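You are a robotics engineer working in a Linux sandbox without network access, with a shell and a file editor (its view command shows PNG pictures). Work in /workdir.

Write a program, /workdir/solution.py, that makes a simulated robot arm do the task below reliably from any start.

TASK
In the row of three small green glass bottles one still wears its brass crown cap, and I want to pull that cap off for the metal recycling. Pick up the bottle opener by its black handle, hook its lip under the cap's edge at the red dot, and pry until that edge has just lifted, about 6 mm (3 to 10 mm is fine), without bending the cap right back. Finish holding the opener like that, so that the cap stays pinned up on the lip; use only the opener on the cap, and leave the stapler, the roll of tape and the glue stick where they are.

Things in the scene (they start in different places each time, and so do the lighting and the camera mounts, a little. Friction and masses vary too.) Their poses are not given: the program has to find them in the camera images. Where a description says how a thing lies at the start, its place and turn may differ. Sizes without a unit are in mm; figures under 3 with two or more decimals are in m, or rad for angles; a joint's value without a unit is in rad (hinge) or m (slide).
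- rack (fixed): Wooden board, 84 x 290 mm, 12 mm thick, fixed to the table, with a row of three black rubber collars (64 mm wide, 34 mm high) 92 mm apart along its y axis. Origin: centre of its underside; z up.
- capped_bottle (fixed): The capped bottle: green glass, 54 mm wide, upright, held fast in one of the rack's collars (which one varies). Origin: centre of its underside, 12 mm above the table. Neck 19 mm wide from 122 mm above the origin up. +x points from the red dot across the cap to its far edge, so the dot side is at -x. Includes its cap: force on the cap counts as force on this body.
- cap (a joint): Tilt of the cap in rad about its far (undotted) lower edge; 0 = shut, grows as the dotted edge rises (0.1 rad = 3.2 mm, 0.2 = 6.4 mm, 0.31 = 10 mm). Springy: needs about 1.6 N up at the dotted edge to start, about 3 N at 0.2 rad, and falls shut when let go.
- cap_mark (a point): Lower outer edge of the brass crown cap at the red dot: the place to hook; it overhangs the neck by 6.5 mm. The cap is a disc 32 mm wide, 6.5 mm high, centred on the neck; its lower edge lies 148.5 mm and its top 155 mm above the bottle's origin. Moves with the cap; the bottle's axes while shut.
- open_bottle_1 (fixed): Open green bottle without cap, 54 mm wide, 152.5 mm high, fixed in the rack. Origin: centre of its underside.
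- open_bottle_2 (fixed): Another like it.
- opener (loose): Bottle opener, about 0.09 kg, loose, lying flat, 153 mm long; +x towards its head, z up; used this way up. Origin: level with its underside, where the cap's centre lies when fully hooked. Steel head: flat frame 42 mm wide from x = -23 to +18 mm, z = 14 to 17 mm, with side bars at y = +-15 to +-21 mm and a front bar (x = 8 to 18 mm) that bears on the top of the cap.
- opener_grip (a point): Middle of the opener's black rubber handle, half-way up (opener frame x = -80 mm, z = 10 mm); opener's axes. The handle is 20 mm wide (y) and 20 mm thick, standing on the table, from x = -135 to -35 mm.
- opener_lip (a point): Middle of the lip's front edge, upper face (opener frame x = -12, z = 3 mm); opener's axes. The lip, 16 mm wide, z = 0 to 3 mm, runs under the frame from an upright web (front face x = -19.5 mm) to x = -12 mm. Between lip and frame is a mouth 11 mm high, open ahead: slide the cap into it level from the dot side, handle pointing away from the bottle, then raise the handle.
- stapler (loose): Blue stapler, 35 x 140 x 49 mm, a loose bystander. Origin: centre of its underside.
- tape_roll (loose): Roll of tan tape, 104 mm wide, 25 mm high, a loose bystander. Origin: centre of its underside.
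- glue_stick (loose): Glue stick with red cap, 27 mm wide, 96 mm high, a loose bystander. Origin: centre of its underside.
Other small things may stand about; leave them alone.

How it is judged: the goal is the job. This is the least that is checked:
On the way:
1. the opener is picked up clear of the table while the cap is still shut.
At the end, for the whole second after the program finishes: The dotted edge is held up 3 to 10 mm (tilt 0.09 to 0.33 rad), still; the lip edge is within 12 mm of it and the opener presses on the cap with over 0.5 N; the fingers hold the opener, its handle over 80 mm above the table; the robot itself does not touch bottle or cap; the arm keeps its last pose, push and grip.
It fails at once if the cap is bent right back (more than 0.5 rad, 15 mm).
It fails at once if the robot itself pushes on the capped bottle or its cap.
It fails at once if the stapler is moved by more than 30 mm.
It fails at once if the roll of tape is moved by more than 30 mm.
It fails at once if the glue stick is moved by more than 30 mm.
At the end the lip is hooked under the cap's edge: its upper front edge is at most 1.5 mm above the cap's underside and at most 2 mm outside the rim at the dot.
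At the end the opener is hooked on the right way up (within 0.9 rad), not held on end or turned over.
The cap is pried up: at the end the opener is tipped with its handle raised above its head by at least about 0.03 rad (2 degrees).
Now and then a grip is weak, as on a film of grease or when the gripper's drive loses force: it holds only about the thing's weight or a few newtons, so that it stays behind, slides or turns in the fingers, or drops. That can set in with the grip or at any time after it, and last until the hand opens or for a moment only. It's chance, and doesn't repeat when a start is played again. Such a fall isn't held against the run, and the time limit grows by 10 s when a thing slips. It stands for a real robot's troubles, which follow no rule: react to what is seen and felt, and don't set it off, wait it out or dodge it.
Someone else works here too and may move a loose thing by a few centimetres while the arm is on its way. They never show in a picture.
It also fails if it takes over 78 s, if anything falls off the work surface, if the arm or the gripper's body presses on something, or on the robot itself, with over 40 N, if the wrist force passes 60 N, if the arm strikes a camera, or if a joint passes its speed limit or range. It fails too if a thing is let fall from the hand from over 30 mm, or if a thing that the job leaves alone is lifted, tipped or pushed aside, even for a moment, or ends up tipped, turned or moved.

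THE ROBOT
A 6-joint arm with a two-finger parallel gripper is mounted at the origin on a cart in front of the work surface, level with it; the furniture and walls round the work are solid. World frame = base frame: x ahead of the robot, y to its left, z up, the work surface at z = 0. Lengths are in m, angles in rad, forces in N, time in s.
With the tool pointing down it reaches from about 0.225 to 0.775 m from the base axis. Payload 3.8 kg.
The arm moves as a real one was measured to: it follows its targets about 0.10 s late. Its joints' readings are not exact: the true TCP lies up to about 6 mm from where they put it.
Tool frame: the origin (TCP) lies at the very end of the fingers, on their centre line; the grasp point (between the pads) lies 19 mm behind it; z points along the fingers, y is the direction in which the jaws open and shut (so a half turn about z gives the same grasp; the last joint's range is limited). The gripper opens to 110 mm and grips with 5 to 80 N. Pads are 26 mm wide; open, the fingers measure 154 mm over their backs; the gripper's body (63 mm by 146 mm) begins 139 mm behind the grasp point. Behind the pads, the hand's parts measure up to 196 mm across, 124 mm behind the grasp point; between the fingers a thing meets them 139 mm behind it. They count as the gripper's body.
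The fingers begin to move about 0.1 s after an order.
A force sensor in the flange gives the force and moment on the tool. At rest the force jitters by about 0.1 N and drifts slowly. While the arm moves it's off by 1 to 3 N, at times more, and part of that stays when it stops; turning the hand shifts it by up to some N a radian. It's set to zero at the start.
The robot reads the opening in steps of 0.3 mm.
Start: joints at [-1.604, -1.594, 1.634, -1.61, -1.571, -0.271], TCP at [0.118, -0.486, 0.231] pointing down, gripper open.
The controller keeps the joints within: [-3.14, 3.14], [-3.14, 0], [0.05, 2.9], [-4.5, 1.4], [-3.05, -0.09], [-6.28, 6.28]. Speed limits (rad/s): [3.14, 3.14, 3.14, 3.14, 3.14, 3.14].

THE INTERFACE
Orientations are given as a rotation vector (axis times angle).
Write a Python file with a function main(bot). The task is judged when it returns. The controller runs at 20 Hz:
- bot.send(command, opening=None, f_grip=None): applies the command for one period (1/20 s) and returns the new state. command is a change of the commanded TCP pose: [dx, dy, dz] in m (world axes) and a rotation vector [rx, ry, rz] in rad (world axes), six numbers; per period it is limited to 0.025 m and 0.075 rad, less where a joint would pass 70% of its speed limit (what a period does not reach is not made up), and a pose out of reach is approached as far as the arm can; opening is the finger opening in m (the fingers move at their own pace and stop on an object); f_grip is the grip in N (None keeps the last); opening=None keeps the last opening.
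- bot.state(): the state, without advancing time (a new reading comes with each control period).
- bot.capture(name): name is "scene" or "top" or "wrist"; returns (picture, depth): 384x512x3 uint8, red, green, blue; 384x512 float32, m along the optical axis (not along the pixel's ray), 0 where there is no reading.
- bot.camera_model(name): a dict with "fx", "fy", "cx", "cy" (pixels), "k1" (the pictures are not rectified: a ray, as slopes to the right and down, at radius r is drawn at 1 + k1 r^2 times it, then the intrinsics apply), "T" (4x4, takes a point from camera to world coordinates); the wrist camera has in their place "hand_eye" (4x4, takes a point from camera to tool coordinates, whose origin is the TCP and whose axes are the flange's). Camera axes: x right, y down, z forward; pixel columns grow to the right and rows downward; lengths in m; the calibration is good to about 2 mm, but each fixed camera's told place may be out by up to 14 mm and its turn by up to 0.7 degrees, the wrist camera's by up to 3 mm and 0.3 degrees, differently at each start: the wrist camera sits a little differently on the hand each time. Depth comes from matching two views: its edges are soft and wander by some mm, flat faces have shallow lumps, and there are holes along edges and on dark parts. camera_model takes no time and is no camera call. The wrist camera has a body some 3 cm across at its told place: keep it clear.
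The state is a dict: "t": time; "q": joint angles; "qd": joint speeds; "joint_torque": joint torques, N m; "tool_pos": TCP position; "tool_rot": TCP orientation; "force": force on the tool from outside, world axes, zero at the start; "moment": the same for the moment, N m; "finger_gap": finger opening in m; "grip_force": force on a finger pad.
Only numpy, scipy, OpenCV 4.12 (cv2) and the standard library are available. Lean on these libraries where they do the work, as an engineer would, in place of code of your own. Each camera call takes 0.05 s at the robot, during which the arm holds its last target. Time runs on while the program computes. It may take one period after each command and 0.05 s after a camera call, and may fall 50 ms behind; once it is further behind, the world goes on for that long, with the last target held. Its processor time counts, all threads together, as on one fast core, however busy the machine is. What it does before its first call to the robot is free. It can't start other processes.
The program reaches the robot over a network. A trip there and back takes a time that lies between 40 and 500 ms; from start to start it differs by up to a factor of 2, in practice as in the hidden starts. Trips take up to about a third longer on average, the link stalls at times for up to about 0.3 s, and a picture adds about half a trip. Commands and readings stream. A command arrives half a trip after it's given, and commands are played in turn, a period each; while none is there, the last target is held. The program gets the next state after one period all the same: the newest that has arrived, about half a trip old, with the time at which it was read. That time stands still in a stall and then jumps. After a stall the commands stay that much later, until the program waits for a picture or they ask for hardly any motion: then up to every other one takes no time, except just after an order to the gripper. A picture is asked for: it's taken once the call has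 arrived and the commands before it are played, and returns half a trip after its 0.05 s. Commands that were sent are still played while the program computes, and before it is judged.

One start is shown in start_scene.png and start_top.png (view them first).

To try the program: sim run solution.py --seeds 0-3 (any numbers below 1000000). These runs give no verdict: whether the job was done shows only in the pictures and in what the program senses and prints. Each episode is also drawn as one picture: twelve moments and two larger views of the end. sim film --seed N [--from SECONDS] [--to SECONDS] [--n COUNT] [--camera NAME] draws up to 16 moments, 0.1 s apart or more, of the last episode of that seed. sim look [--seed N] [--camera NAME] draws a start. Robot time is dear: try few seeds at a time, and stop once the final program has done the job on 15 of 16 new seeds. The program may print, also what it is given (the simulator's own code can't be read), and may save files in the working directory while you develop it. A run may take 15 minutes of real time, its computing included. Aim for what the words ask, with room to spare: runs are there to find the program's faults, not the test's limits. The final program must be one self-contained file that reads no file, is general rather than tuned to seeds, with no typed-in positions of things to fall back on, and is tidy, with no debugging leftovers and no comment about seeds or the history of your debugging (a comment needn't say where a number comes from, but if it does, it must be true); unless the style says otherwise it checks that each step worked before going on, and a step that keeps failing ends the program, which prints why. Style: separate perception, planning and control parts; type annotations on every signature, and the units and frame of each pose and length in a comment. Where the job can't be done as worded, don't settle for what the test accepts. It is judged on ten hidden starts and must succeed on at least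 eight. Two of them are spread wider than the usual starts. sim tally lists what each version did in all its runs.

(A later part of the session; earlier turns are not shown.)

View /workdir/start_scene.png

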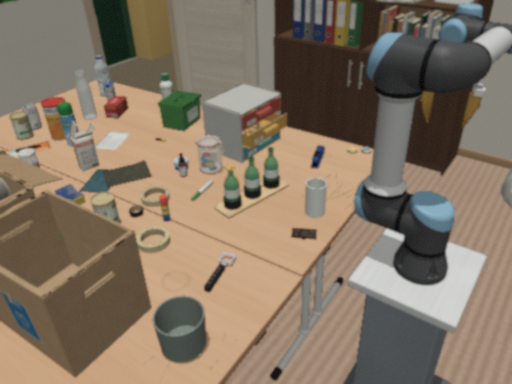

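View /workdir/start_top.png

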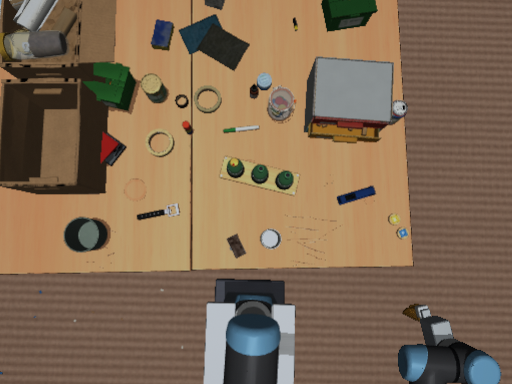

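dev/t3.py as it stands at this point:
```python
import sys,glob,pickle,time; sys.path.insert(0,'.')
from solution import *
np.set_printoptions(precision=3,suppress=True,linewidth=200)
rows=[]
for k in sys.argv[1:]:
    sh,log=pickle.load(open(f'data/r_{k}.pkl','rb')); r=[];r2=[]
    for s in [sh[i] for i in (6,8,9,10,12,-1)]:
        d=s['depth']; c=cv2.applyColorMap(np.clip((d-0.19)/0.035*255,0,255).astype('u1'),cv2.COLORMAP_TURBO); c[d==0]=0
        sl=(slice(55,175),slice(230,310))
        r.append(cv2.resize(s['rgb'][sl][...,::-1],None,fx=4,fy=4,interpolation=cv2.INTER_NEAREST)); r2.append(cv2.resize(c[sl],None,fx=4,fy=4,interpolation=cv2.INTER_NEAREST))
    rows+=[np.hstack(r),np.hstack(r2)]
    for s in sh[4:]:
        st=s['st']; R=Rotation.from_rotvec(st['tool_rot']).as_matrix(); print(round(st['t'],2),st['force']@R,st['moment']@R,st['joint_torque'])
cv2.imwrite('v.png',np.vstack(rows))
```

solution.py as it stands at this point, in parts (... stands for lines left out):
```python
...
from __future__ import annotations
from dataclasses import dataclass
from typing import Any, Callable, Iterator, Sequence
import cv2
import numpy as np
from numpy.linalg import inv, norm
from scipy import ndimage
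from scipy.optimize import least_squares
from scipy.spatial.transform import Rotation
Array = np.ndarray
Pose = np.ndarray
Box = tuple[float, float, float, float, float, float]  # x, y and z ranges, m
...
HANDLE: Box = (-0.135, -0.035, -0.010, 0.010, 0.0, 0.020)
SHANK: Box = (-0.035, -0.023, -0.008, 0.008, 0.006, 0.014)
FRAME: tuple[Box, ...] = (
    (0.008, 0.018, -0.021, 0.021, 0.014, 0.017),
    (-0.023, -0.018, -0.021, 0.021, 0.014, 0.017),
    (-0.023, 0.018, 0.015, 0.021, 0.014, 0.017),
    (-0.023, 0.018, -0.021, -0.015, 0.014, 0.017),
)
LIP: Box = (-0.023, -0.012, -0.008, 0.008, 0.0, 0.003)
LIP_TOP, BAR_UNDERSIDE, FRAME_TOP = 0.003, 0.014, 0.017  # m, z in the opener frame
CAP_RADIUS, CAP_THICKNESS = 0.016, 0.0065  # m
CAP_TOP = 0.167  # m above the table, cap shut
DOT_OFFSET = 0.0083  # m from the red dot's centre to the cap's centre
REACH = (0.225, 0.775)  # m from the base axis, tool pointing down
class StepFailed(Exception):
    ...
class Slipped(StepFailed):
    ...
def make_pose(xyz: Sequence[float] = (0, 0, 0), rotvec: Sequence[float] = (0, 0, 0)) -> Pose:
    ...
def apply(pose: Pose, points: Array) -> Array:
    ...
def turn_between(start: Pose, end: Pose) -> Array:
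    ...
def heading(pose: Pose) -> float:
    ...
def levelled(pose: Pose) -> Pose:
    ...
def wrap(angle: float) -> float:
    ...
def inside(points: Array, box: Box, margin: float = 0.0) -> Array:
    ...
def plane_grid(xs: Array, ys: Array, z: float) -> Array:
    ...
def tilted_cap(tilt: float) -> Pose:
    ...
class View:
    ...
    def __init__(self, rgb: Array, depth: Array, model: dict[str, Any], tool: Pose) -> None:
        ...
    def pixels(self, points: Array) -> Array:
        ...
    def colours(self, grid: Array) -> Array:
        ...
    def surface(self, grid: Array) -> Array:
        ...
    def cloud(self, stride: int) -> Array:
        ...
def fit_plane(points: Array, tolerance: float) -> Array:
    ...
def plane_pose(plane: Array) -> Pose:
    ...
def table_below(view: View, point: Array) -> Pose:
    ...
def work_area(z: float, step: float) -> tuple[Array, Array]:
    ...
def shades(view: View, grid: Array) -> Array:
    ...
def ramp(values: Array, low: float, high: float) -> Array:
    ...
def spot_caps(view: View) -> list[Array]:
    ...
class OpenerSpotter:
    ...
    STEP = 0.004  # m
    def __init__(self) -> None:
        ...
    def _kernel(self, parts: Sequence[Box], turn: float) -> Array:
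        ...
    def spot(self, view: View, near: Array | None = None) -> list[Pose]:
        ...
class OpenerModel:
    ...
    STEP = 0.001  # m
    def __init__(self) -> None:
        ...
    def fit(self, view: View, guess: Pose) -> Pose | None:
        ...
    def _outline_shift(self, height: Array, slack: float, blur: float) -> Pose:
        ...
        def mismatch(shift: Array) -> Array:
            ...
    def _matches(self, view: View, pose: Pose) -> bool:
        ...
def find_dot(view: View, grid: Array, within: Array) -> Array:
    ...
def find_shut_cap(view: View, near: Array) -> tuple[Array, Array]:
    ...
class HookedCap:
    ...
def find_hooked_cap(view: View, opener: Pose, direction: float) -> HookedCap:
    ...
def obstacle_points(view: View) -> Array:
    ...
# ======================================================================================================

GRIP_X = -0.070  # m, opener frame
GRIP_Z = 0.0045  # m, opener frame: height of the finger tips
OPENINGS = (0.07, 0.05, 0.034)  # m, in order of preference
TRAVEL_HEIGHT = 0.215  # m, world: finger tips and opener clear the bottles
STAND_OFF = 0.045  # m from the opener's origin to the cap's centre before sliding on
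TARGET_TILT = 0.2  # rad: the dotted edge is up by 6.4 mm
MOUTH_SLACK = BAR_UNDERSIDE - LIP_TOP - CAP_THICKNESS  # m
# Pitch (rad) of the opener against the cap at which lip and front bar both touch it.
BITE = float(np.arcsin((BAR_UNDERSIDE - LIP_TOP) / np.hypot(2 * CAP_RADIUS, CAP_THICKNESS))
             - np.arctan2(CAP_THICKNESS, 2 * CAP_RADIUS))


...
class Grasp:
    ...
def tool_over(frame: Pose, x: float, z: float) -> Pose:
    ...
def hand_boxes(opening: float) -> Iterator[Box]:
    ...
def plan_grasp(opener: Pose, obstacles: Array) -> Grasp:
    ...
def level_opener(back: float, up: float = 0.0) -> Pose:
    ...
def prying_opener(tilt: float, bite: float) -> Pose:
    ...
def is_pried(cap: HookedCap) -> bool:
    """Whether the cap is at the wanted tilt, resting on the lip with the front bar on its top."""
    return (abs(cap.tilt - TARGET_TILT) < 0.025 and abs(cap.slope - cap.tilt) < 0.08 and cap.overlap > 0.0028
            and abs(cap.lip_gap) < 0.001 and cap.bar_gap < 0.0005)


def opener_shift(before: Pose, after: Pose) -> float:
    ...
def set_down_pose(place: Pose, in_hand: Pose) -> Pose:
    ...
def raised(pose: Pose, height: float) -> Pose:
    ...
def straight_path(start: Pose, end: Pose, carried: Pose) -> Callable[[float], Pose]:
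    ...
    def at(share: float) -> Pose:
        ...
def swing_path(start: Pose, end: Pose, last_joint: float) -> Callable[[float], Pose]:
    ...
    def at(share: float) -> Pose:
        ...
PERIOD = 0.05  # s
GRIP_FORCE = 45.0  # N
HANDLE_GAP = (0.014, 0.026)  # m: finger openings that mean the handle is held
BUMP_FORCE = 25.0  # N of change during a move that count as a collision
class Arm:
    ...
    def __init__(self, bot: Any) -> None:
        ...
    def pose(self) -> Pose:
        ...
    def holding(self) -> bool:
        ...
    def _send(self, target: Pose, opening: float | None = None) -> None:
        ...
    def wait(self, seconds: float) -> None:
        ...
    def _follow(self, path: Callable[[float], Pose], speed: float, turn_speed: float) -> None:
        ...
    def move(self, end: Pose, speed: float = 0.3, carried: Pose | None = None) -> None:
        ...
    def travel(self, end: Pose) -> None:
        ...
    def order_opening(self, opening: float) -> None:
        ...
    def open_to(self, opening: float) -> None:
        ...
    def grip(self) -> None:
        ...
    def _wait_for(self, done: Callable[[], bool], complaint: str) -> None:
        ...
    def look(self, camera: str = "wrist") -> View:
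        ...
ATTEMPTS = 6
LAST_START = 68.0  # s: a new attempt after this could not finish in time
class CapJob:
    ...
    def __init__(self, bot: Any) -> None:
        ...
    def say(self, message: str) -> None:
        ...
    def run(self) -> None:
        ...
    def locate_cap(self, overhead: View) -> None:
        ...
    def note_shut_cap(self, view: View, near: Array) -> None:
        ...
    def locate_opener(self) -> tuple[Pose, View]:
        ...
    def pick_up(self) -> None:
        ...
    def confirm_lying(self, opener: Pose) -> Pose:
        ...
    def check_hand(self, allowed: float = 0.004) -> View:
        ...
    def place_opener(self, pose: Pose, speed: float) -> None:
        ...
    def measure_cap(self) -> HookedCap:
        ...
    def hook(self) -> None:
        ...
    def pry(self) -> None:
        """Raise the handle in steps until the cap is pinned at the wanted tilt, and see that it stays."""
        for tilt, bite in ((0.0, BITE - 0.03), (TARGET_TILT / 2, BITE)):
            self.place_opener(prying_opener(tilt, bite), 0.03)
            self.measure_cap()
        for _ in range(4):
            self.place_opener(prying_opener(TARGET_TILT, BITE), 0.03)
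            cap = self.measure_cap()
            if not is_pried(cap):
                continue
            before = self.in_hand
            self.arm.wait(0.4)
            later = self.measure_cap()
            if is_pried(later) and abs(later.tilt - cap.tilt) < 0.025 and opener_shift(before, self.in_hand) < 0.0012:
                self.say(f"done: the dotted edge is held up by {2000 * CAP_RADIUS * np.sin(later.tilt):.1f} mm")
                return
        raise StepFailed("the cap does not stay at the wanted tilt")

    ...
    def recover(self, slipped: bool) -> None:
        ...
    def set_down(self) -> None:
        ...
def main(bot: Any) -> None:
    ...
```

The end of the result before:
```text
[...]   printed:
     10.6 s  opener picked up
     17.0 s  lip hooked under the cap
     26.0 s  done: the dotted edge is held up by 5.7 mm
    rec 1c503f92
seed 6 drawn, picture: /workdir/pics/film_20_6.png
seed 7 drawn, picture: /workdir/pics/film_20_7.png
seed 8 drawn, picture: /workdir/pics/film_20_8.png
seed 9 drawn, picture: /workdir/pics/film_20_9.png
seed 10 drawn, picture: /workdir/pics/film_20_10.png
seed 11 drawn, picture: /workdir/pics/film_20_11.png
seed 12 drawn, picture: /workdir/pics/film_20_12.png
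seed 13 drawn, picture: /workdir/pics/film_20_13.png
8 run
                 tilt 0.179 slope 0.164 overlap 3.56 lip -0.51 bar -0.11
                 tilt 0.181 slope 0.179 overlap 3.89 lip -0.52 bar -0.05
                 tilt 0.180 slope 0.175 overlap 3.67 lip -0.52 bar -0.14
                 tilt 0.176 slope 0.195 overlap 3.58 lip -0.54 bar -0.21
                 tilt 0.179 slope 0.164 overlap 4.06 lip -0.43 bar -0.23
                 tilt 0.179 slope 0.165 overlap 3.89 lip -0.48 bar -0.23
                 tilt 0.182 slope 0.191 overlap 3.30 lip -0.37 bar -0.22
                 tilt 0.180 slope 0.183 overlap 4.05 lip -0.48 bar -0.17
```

```bash
cd /workdir; sed -n '/^seed 13: /,/rec /p' o.txt; sed -n '/^seed 8: /,/rec /p' o.txt
```

View /workdir/pics/film_20_11.png

```text
seed 13: ran (27.42 s, 0.42 s of it while the program computed)
  peaks (forces smoothed over 0.04 s; joint_speed as a share of its limit): {'wrist_N': 3.06, 'joint_speed': 0.53}; upsets: ['opener was moved 32 mm at 4.9 s']
  printed:
                 cap [611.6  41.2 171.8] dot r 8.32 dir 0.209
     10.6 s    hand [-69.8  -2.4   4.5] [-0.003  0.002  0.012] F [ 0.7 -2.3 -0.9] g 0.0175 45.0
     10.6 s  opener picked up
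     14.2 s    hand [-69.6  -2.1   4.6] [-0.003  0.002  0.009] F [ 3.4 -4.2 -0.6] g 0.0175 45.0
                 cap [610.8  40.7 171.6] dot r 7.27 dir 0.168
     15.0 s    hand [-69.8  -2.2   4.6] [-0.003  0.002  0.009] F [ 3.6 -4.7 -0.3] g 0.0175 45.0
                 cap [610.8  40.9 171.7] dot r 7.29 dir 0.171
     17.0 s    hand [-69.3  -2.4   4.6] [-0.001  0.002  0.012] F [ 3.4 -4.4 -0.5] g 0.0175 45.0
                 tilt 0.000 slope -0.006 overlap 3.41 lip 2.07 bar 2.15
     17.0 s  lip hooked under the cap
     18.1 s    hand [-69.2  -2.1   4.5] [-0.005  0.002  0.008] F [ 3.9 -4.2 -0.5] g 0.0175 45.0
                 tilt -0.003 slope -0.004 overlap 3.70 lip -0.03 bar 0.89
     19.4 s    hand [-69.2  -2.3   4.5] [-0.003  0.001  0.01 ] F [ 4.9 -4.  -1.7] g 0.0175 45.0
                 tilt 0.088 slope 0.073 overlap 3.77 lip -0.24 bar -0.13
     20.5 s    hand [-69.2  -2.2   4.5] [-0.001  0.002  0.01 ] F [ 5.5 -4.3 -1.9] g 0.0175 45.0
                 tilt 0.178 slope 0.179 overlap 3.51 lip -0.49 bar -0.19
     21.5 s    hand [-69.2  -2.3   4.5] [-0.003  0.002  0.011] F [ 5.6 -4.3 -2. ] g 0.0175 45.0
                 tilt 0.175 slope 0.180 overlap 3.44 lip -0.57 bar -0.24
     22.3 s    hand [-69.2  -2.2   4.7] [-0.003  0.004  0.01 ] F [ 4.3 -4.2 -1.7] g 0.0175 45.0
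                 tilt 0.177 slope 0.187 overlap 3.67 lip -0.51 bar -0.24
     23.3 s    hand [-69.1  -2.3   4.7] [-0.001  0.004  0.011] F [ 4.2 -4.4 -1.7] g 0.0175 45.0
                 tilt 0.173 slope 0.196 overlap 3.49 lip -0.61 bar -0.27
     24.2 s    hand [-69.1  -2.2   4.9] [-0.001  0.007  0.01 ] F [ 4.1 -4.3 -2.4] g 0.0175 45.0
                 tilt 0.174 slope 0.195 overlap 3.86 lip -0.65 bar -0.24
     25.0 s    hand [-69.1  -2.2   5. ] [-0.002  0.008  0.009] F [ 3.8 -3.8 -2.9] g 0.0175 45.0
                 tilt 0.177 slope 0.199 overlap 3.98 lip -0.53 bar -0.22
     26.0 s    hand [-69.1  -2.3   5. ] [-0.001  0.008  0.011] F [ 3.9 -3.9 -3. ] g 0.0175 45.0
                 tilt 0.180 slope 0.183 overlap 4.05 lip -0.48 bar -0.17
     26.0 s  done: the dotted edge is held up by 5.7 mm
    rec 1c503f92
seed 8: ran (30.97 s, 0.3 s of it while the program computed)
  peaks (forces smoothed over 0.04 s; joint_speed as a share of its limit): {'wrist_N': 5.53, 'joint_speed': 0.41}; upsets: ['opener was moved 16 mm at 8.2 s']
  printed:
                 cap [580.6 157.9 170.8] dot r 8.29 dir -0.033
      9.1 s  the opener has been moved
     15.8 s    hand [-70.4   0.3   4.7] [0.001 0.002 0.003] F [ 1.1 13.  -1. ] g 0.0175 45.0
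     15.8 s  opener picked up
     20.5 s    hand [-70.4  -0.    4.7] [0.001 0.002 0.007] F [ 9.3  1.1 -0.7] g 0.0175 45.0
                 cap [579.6 158.5 170.8] dot r 7.11 dir 0.027
     21.3 s    hand [-70.4   0.4   4.6] [-0.002  0.002  0.005] F [ 9.1  0.7 -0.8] g 0.0175 45.0
                 cap [579.6 158.5 170.8] dot r 7.12 dir 0.007
     23.3 s    hand [-69.8   0.1   4.6] [-0.002  0.001  0.01 ] F [ 8.6  0.9 -0.6] g 0.0175 45.0
                 tilt 0.000 slope -0.011 overlap 3.53 lip 2.15 bar 2.17
     23.3 s  lip hooked under the cap
     24.5 s    hand [-69.9   0.3   4.7] [0.001 0.003 0.008] F [ 9.7  0.6 -1.6] g 0.0175 45.0
                 tilt 0.006 slope -0.004 overlap 3.94 lip 0.38 bar 0.69
     25.8 s    hand [-69.9   0.2   4.6] [0.    0.001 0.008] F [ 9.9  1.  -3.2] g 0.0175 45.0
                 tilt 0.087 slope 0.085 overlap 3.70 lip -0.22 bar -0.10
     26.9 s    hand [-69.9   0.2   4.5] [ 0.003 -0.     0.009] F [ 9.3  1.  -4. ] g 0.0175 45.0
                 tilt 0.178 slope 0.180 overlap 3.77 lip -0.43 bar -0.20
     27.9 s    hand [-69.9   0.    4.6] [-0.     0.001  0.012] F [ 9.7  0.9 -4.1] g 0.0175 45.0
                 tilt 0.175 slope 0.196 overlap 3.70 lip -0.55 bar -0.22
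     28.6 s    hand [-69.9   0.3   4.7] [-0.002  0.002  0.01 ] F [ 8.7  0.8 -3.7] g 0.0175 45.0
                 tilt 0.180 slope 0.189 overlap 3.72 lip -0.45 bar -0.19
     29.6 s    hand [-69.9   0.2   4.6] [0.005 0.002 0.008] F [ 8.7  0.9 -3.8] g 0.0175 45.0
                 tilt 0.180 slope 0.175 overlap 3.67 lip -0.52 bar -0.14
     29.6 s  done: the dotted edge is held up by 5.7 mm
    rec 3b5fef4f
```

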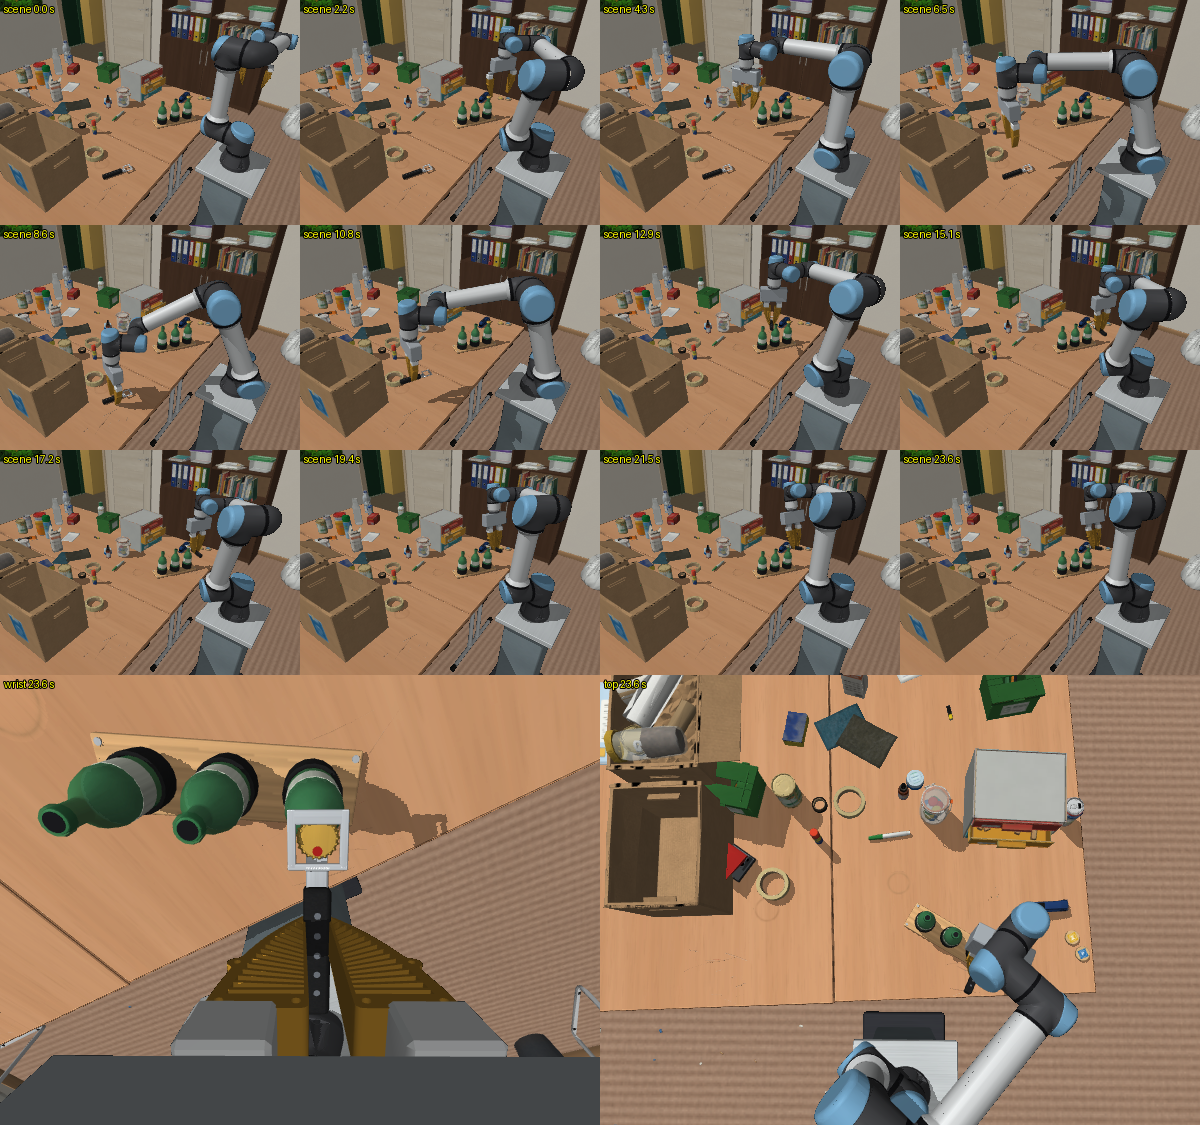

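```bash
cd /workdir; python3 - <<'E'
s=open('solution.py').read()
a=s.index("        for tilt, bite in ((0.0, BITE - 0.03)"); b=s.index("            if not is_pried(cap)")
s=s[:a]+'''        self.place_opener(prying_opener(0.0, BITE - 0.03), 0.03)
        self.measure_cap(shut.shut_height)
        aim = TARGET_TILT / 2  # rad
        self.place_opener(prying_opener(aim, BITE), 0.03)
        cap = self.measure_cap(shut.shut_height)
        for _ in range(4):
            aim = TARGET_TILT + np.clip(aim - cap.tilt, -0.04, 0.04)  # makes up for the give of the contacts
            self.place_opener(prying_opener(aim, BITE), 0.03)
            cap = self.measure_cap(shut.shut_height)
'''+s[b:]
s=s.replace("TARGET_TILT = 0.2  # rad: the dotted edge is up by 6.4 mm","TARGET_TILT = 0.195  # rad: the dotted edge is up by 6.2 mm").replace("abs(cap.tilt - TARGET_TILT) < 0.025","abs(cap.tilt - TARGET_TILT) < 0.03").replace("abs(cap.lip_gap) < 0.001 and","-0.0013 < cap.lip_gap < 0.0007 and")
open('solution.py','w').write(s)
E
cat > dev/inject.py <<'E'

_send=_Rec.send
_inj={'n':None,'done':False}
def _isend(s,c,**k):
    if _inj['n'] is None and s.log and s.log[-1]['grip_force']>30:
        _inj['n']=0; import zlib
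        _inj['at']=DELAYS[zlib.crc32(np.asarray(s.b.camera_model('top')['T']).round(5).tobytes())%len(DELAYS)]
    if _inj['n'] is not None:
        _inj['n']+=1; i=_inj['n']-_inj['at']
        if i==0: print('INJECT',s.log[-1]['t'],s.log[-1]['tool_pos']); k['opening']=0.026
        if i==8: k['opening']=0.0
    return _send(s,c,**k)
_Rec.send=_isend
DELAYS=[45,60,85,110,140,170]
E
cat solution.py dev/rec.py dev/inject.py > dev/run_drop.py; sim run dev/run_drop.py --seeds 20-25 > o.txt; grep -v -E "  hand |   cap \[|   tilt " o.txt
```

```text
seed 20: ran (64.02 s, 2.08 s of it while the program computed)
  peaks (forces smoothed over 0.04 s; joint_speed as a share of its limit): {'wrist_N': 5.51, 'joint_speed': 0.55}; upsets: ['opener was moved 26 mm at 5.1 s']
  printed:
     10.7 s  opener picked up
     17.2 s  lip hooked under the cap
    INJECT 18.525 [ 0.57316919 -0.05971042  0.17158411]
     19.8 s  the opener is no longer where it was in the hand
     22.6 s  the opener was not found lying right way up
     32.8 s  the opener was not found lying right way up
     41.3 s  the opener was not found lying right way up
     52.8 s  the opener was not found lying right way up
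     61.9 s  the opener was not found lying right way up
     62.5 s  giving up: 6 attempts have failed
    rec 1377b67a
seed 21: ran (57.3 s, 2.23 s of it while the program computed)
  peaks (forces smoothed over 0.04 s; joint_speed as a share of its limit): {'wrist_N': 2.05, 'joint_speed': 0.55}
  printed:
     11.8 s  opener picked up
    INJECT 14.05 [0.48384908 0.20604397 0.21501651]
     16.1 s  the opener is no longer where it was in the hand
     18.7 s  there is no room for the hand round the opener's handle
     22.4 s  the opener was not found lying right way up
     33.4 s  the opener was not found lying right way up
     44.3 s  the opener was not found lying right way up
     55.1 s  the opener was not found lying right way up
     55.8 s  giving up: 6 attempts have failed
    rec 652a288b
seed 22: ran (31.77 s, 0.49 s of it while the program computed)
  peaks (forces smoothed over 0.04 s; joint_speed as a share of its limit): {'wrist_N': 4.92, 'joint_speed': 0.37}
  printed:
     10.5 s  opener picked up
    INJECT 14.05 [ 0.40821575 -0.22137283  0.21507709]
     15.2 s  the opener is no longer where it was in the hand
     21.1 s  opener picked up
     26.0 s  lip hooked under the cap
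     30.3 s  done: the dotted edge is held up by 5.7 mm
    rec 75eb1246
seed 23: ran (50.61 s, 1.68 s of it while the program computed)
  peaks (forces smoothed over 0.04 s; joint_speed as a share of its limit): {'wrist_N': 5.65, 'joint_speed': 0.47}; upsets: ['opener was moved 27 mm at 4.7 s']
  printed:
     10.7 s  opener picked up
     17.4 s  lip hooked under the cap
    INJECT 18.1833 [ 0.59472959 -0.1409436   0.17221147]
     18.6 s  the grip has lost its force
     21.7 s  there is no room for the hand round the opener's handle
     25.1 s  the opener was not found lying right way up
     34.6 s  there is no room for the hand round the opener's handle
     40.3 s  the opener was not found lying right way up
     48.4 s  there is no room for the hand round the opener's handle
     49.1 s  giving up: 6 attempts have failed
    rec ae597c4c
seed 24: ran (54.58 s, 0.63 s of it while the program computed)
  peaks (forces smoothed over 0.04 s; joint_speed as a share of its limit): {'wrist_N': 2.47, 'joint_speed': 0.54}; upsets: ['opener was moved 35 mm at 4.8 s']
  printed:
     10.8 s  opener picked up
    INJECT 13.1083 [0.46152982 0.19777343 0.21496991]
     15.6 s  the opener is no longer where it was in the hand
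     23.6 s  opener picked up
     27.9 s  the grip has lost its force
     40.7 s  opener picked up
     48.3 s  lip hooked under the cap
     53.1 s  done: the dotted edge is held up by 6.0 mm
    rec 3ce3b4d7
seed 25: ran (21.56 s, 0.38 s of it while the program computed)
  peaks (forces smoothed over 0.04 s; joint_speed as a share of its limit): {'wrist_N': 2.22, 'joint_speed': 0.39}
  printed:
     11.9 s  opener picked up
    INJECT 16.9167 [ 0.53823944 -0.05076966  0.17858686]
     17.6 s  the opener is no longer where it was in the hand
     20.1 s  giving up: the fingers do not open
    rec eef990a1
seed 20 drawn, picture: /workdir/pics/film_26_20.png
seed 21 drawn, picture: /workdir/pics/film_26_21.png
seed 22 drawn, picture: /workdir/pics/film_26_22.png
seed 23 drawn, picture: /workdir/pics/film_26_23.png
seed 24 drawn, picture: /workdir/pics/film_26_24.png
seed 25 drawn, picture: /workdir/pics/film_26_25.png
6 run
```

```bash
cd /workdir; cat > dev/t4.py <<'E'
import sys,pickle,cv2,numpy as np
rows=[]
for a in sys.argv[1:]:
    k,t=a.split(':'); sh,log=pickle.load(open(f'data/r_{k}.pkl','rb'))
    S=[s for s in sh if s['st']['t']>float(t)][:4]; r=[]
    for s in S:
        im=s['rgb'][...,::-1].copy(); cv2.putText(im,'%s %.1f'%(k,s['st']['t']),(5,20),0,0.6,(0,255,255),2); r.append(im)
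    r+=[np.zeros((384,512,3),'u1')]*(4-len(r)); rows.append(np.hstack(r))
cv2.imwrite('v.png',np.vstack(rows))
E
python3 dev/t4.py 1377b67a:19 652a288b:16.5 ae597c4c:18 eef990a1:16 3ce3b4d7:16; python3 - <<'E'
import pickle
sh,log=pickle.load(open('/workdir/data/r_eef990a1.pkl','rb'))
print([(round(l['t'],2),round(l['grip_force'],1),round(l['finger_gap']*1e3,1),l['opening']) for l in log if 16.8<l['t']<18.5])
sh,log=pickle.load(open('/workdir/data/r_3ce3b4d7.pkl','rb'))
print([(round(l['t'],2),round(l['grip_force'],1),round(l['finger_gap']*1e3,1)) for l in log[::4] if 23<l['t']<35])
E
```

View /workdir/v.png

```text
[(16.87, 45.0, 17.6, None), (16.92, 45.0, 17.6, None), (16.98, 45.0, 17.6, 0.026), (17.01, 45.0, 17.6, None), (17.07, 45.0, 17.6, None), (17.12, 45.0, 17.6, None), (17.18, 5.6, 19.2, None), (17.23, 0.0, 23.7, None), (17.27, 0.0, 25.0, None), (17.32, 0.0, 25.7, None), (17.62, 0.0, 26.0, 0.0), (17.67, 0.0, 26.0, None), (17.72, 0.0, 26.0, None), (17.75, 0.0, 26.0, None), (17.81, 0.0, 23.1, None), (17.87, 0.0, 8.4, None), (17.92, 0.0, 2.9, None), (17.95, 0.0, 1.6, None), (18.02, 0.0, 0.3, None), (18.07, 0.0, 0.3, None), (18.1, 0.0, 0.3, None), (18.16, 0.0, 0.3, None), (18.22, 0.0, 0.3, None), (18.25, 0.0, 0.3, None), (18.3, 0.0, 0.3, None), (18.37, 0.0, 0.3, None), (18.41, 0.0, 0.3, None), (18.47, 0.0, 0.3, None)]
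[(23.18, 45.0, 17.6), (23.69, 45.0, 17.6), (23.9, 45.0, 17.6), (24.1, 45.0, 17.6), (24.29, 45.0, 17.6), (24.48, 45.0, 17.6), (24.7, 45.0, 17.6), (24.9, 45.0, 17.6), (25.1, 45.0, 17.6), (25.3, 45.0, 17.6), (25.5, 45.0, 17.6), (25.7, 45.0, 17.6), (25.9, 45.0, 17.6), (26.08, 45.0, 17.6), (26.3, 45.0, 17.6), (26.5, 45.0, 17.6), (26.7, 45.0, 17.6), (27.22, 45.0, 17.6), (27.43, 45.0, 17.6), (27.62, 13.8, 18.5), (28.15, 13.7, 18.5), (28.36, 13.7, 18.5), (28.55, 13.7, 18.5), (28.75, 13.7, 18.5), (28.95, 13.7, 18.5), (29.12, 13.7, 18.5), (29.35, 13.7, 18.5), (29.55, 13.7, 18.5), (29.75, 13.7, 18.5), (29.93, 13.7, 18.5), (30.14, 13.7, 18.5), (30.34, 13.7, 18.5), (30.54, 13.7, 18.5), (30.75, 13.7, 18.5), (30.94, 13.7, 18.5), (31.14, 13.7, 18.5), (31.33, 13.7, 18.5), (31.55, 13.7, 18.5), (31.74, 13.7, 18.5), (31.95, 13.7, 18.5), (32.14, 13.7, 18.5), (32.35, 13.7, 18.5), (32.87, 13.7, 18.5), (33.06, 13.7, 18.5), (33.26, 13.7, 18.5), (33.46, 13.7, 18.5), (33.65, 13.7, 18.5), (33.86, 13.7, 18.5), (34.05, 13.7, 18.5), (34.26, 0.0, 32.8), (34.45, 0.0, 49.7), (34.66, 0.0, 51.7), (34.84, 0.0, 69.5)]
```

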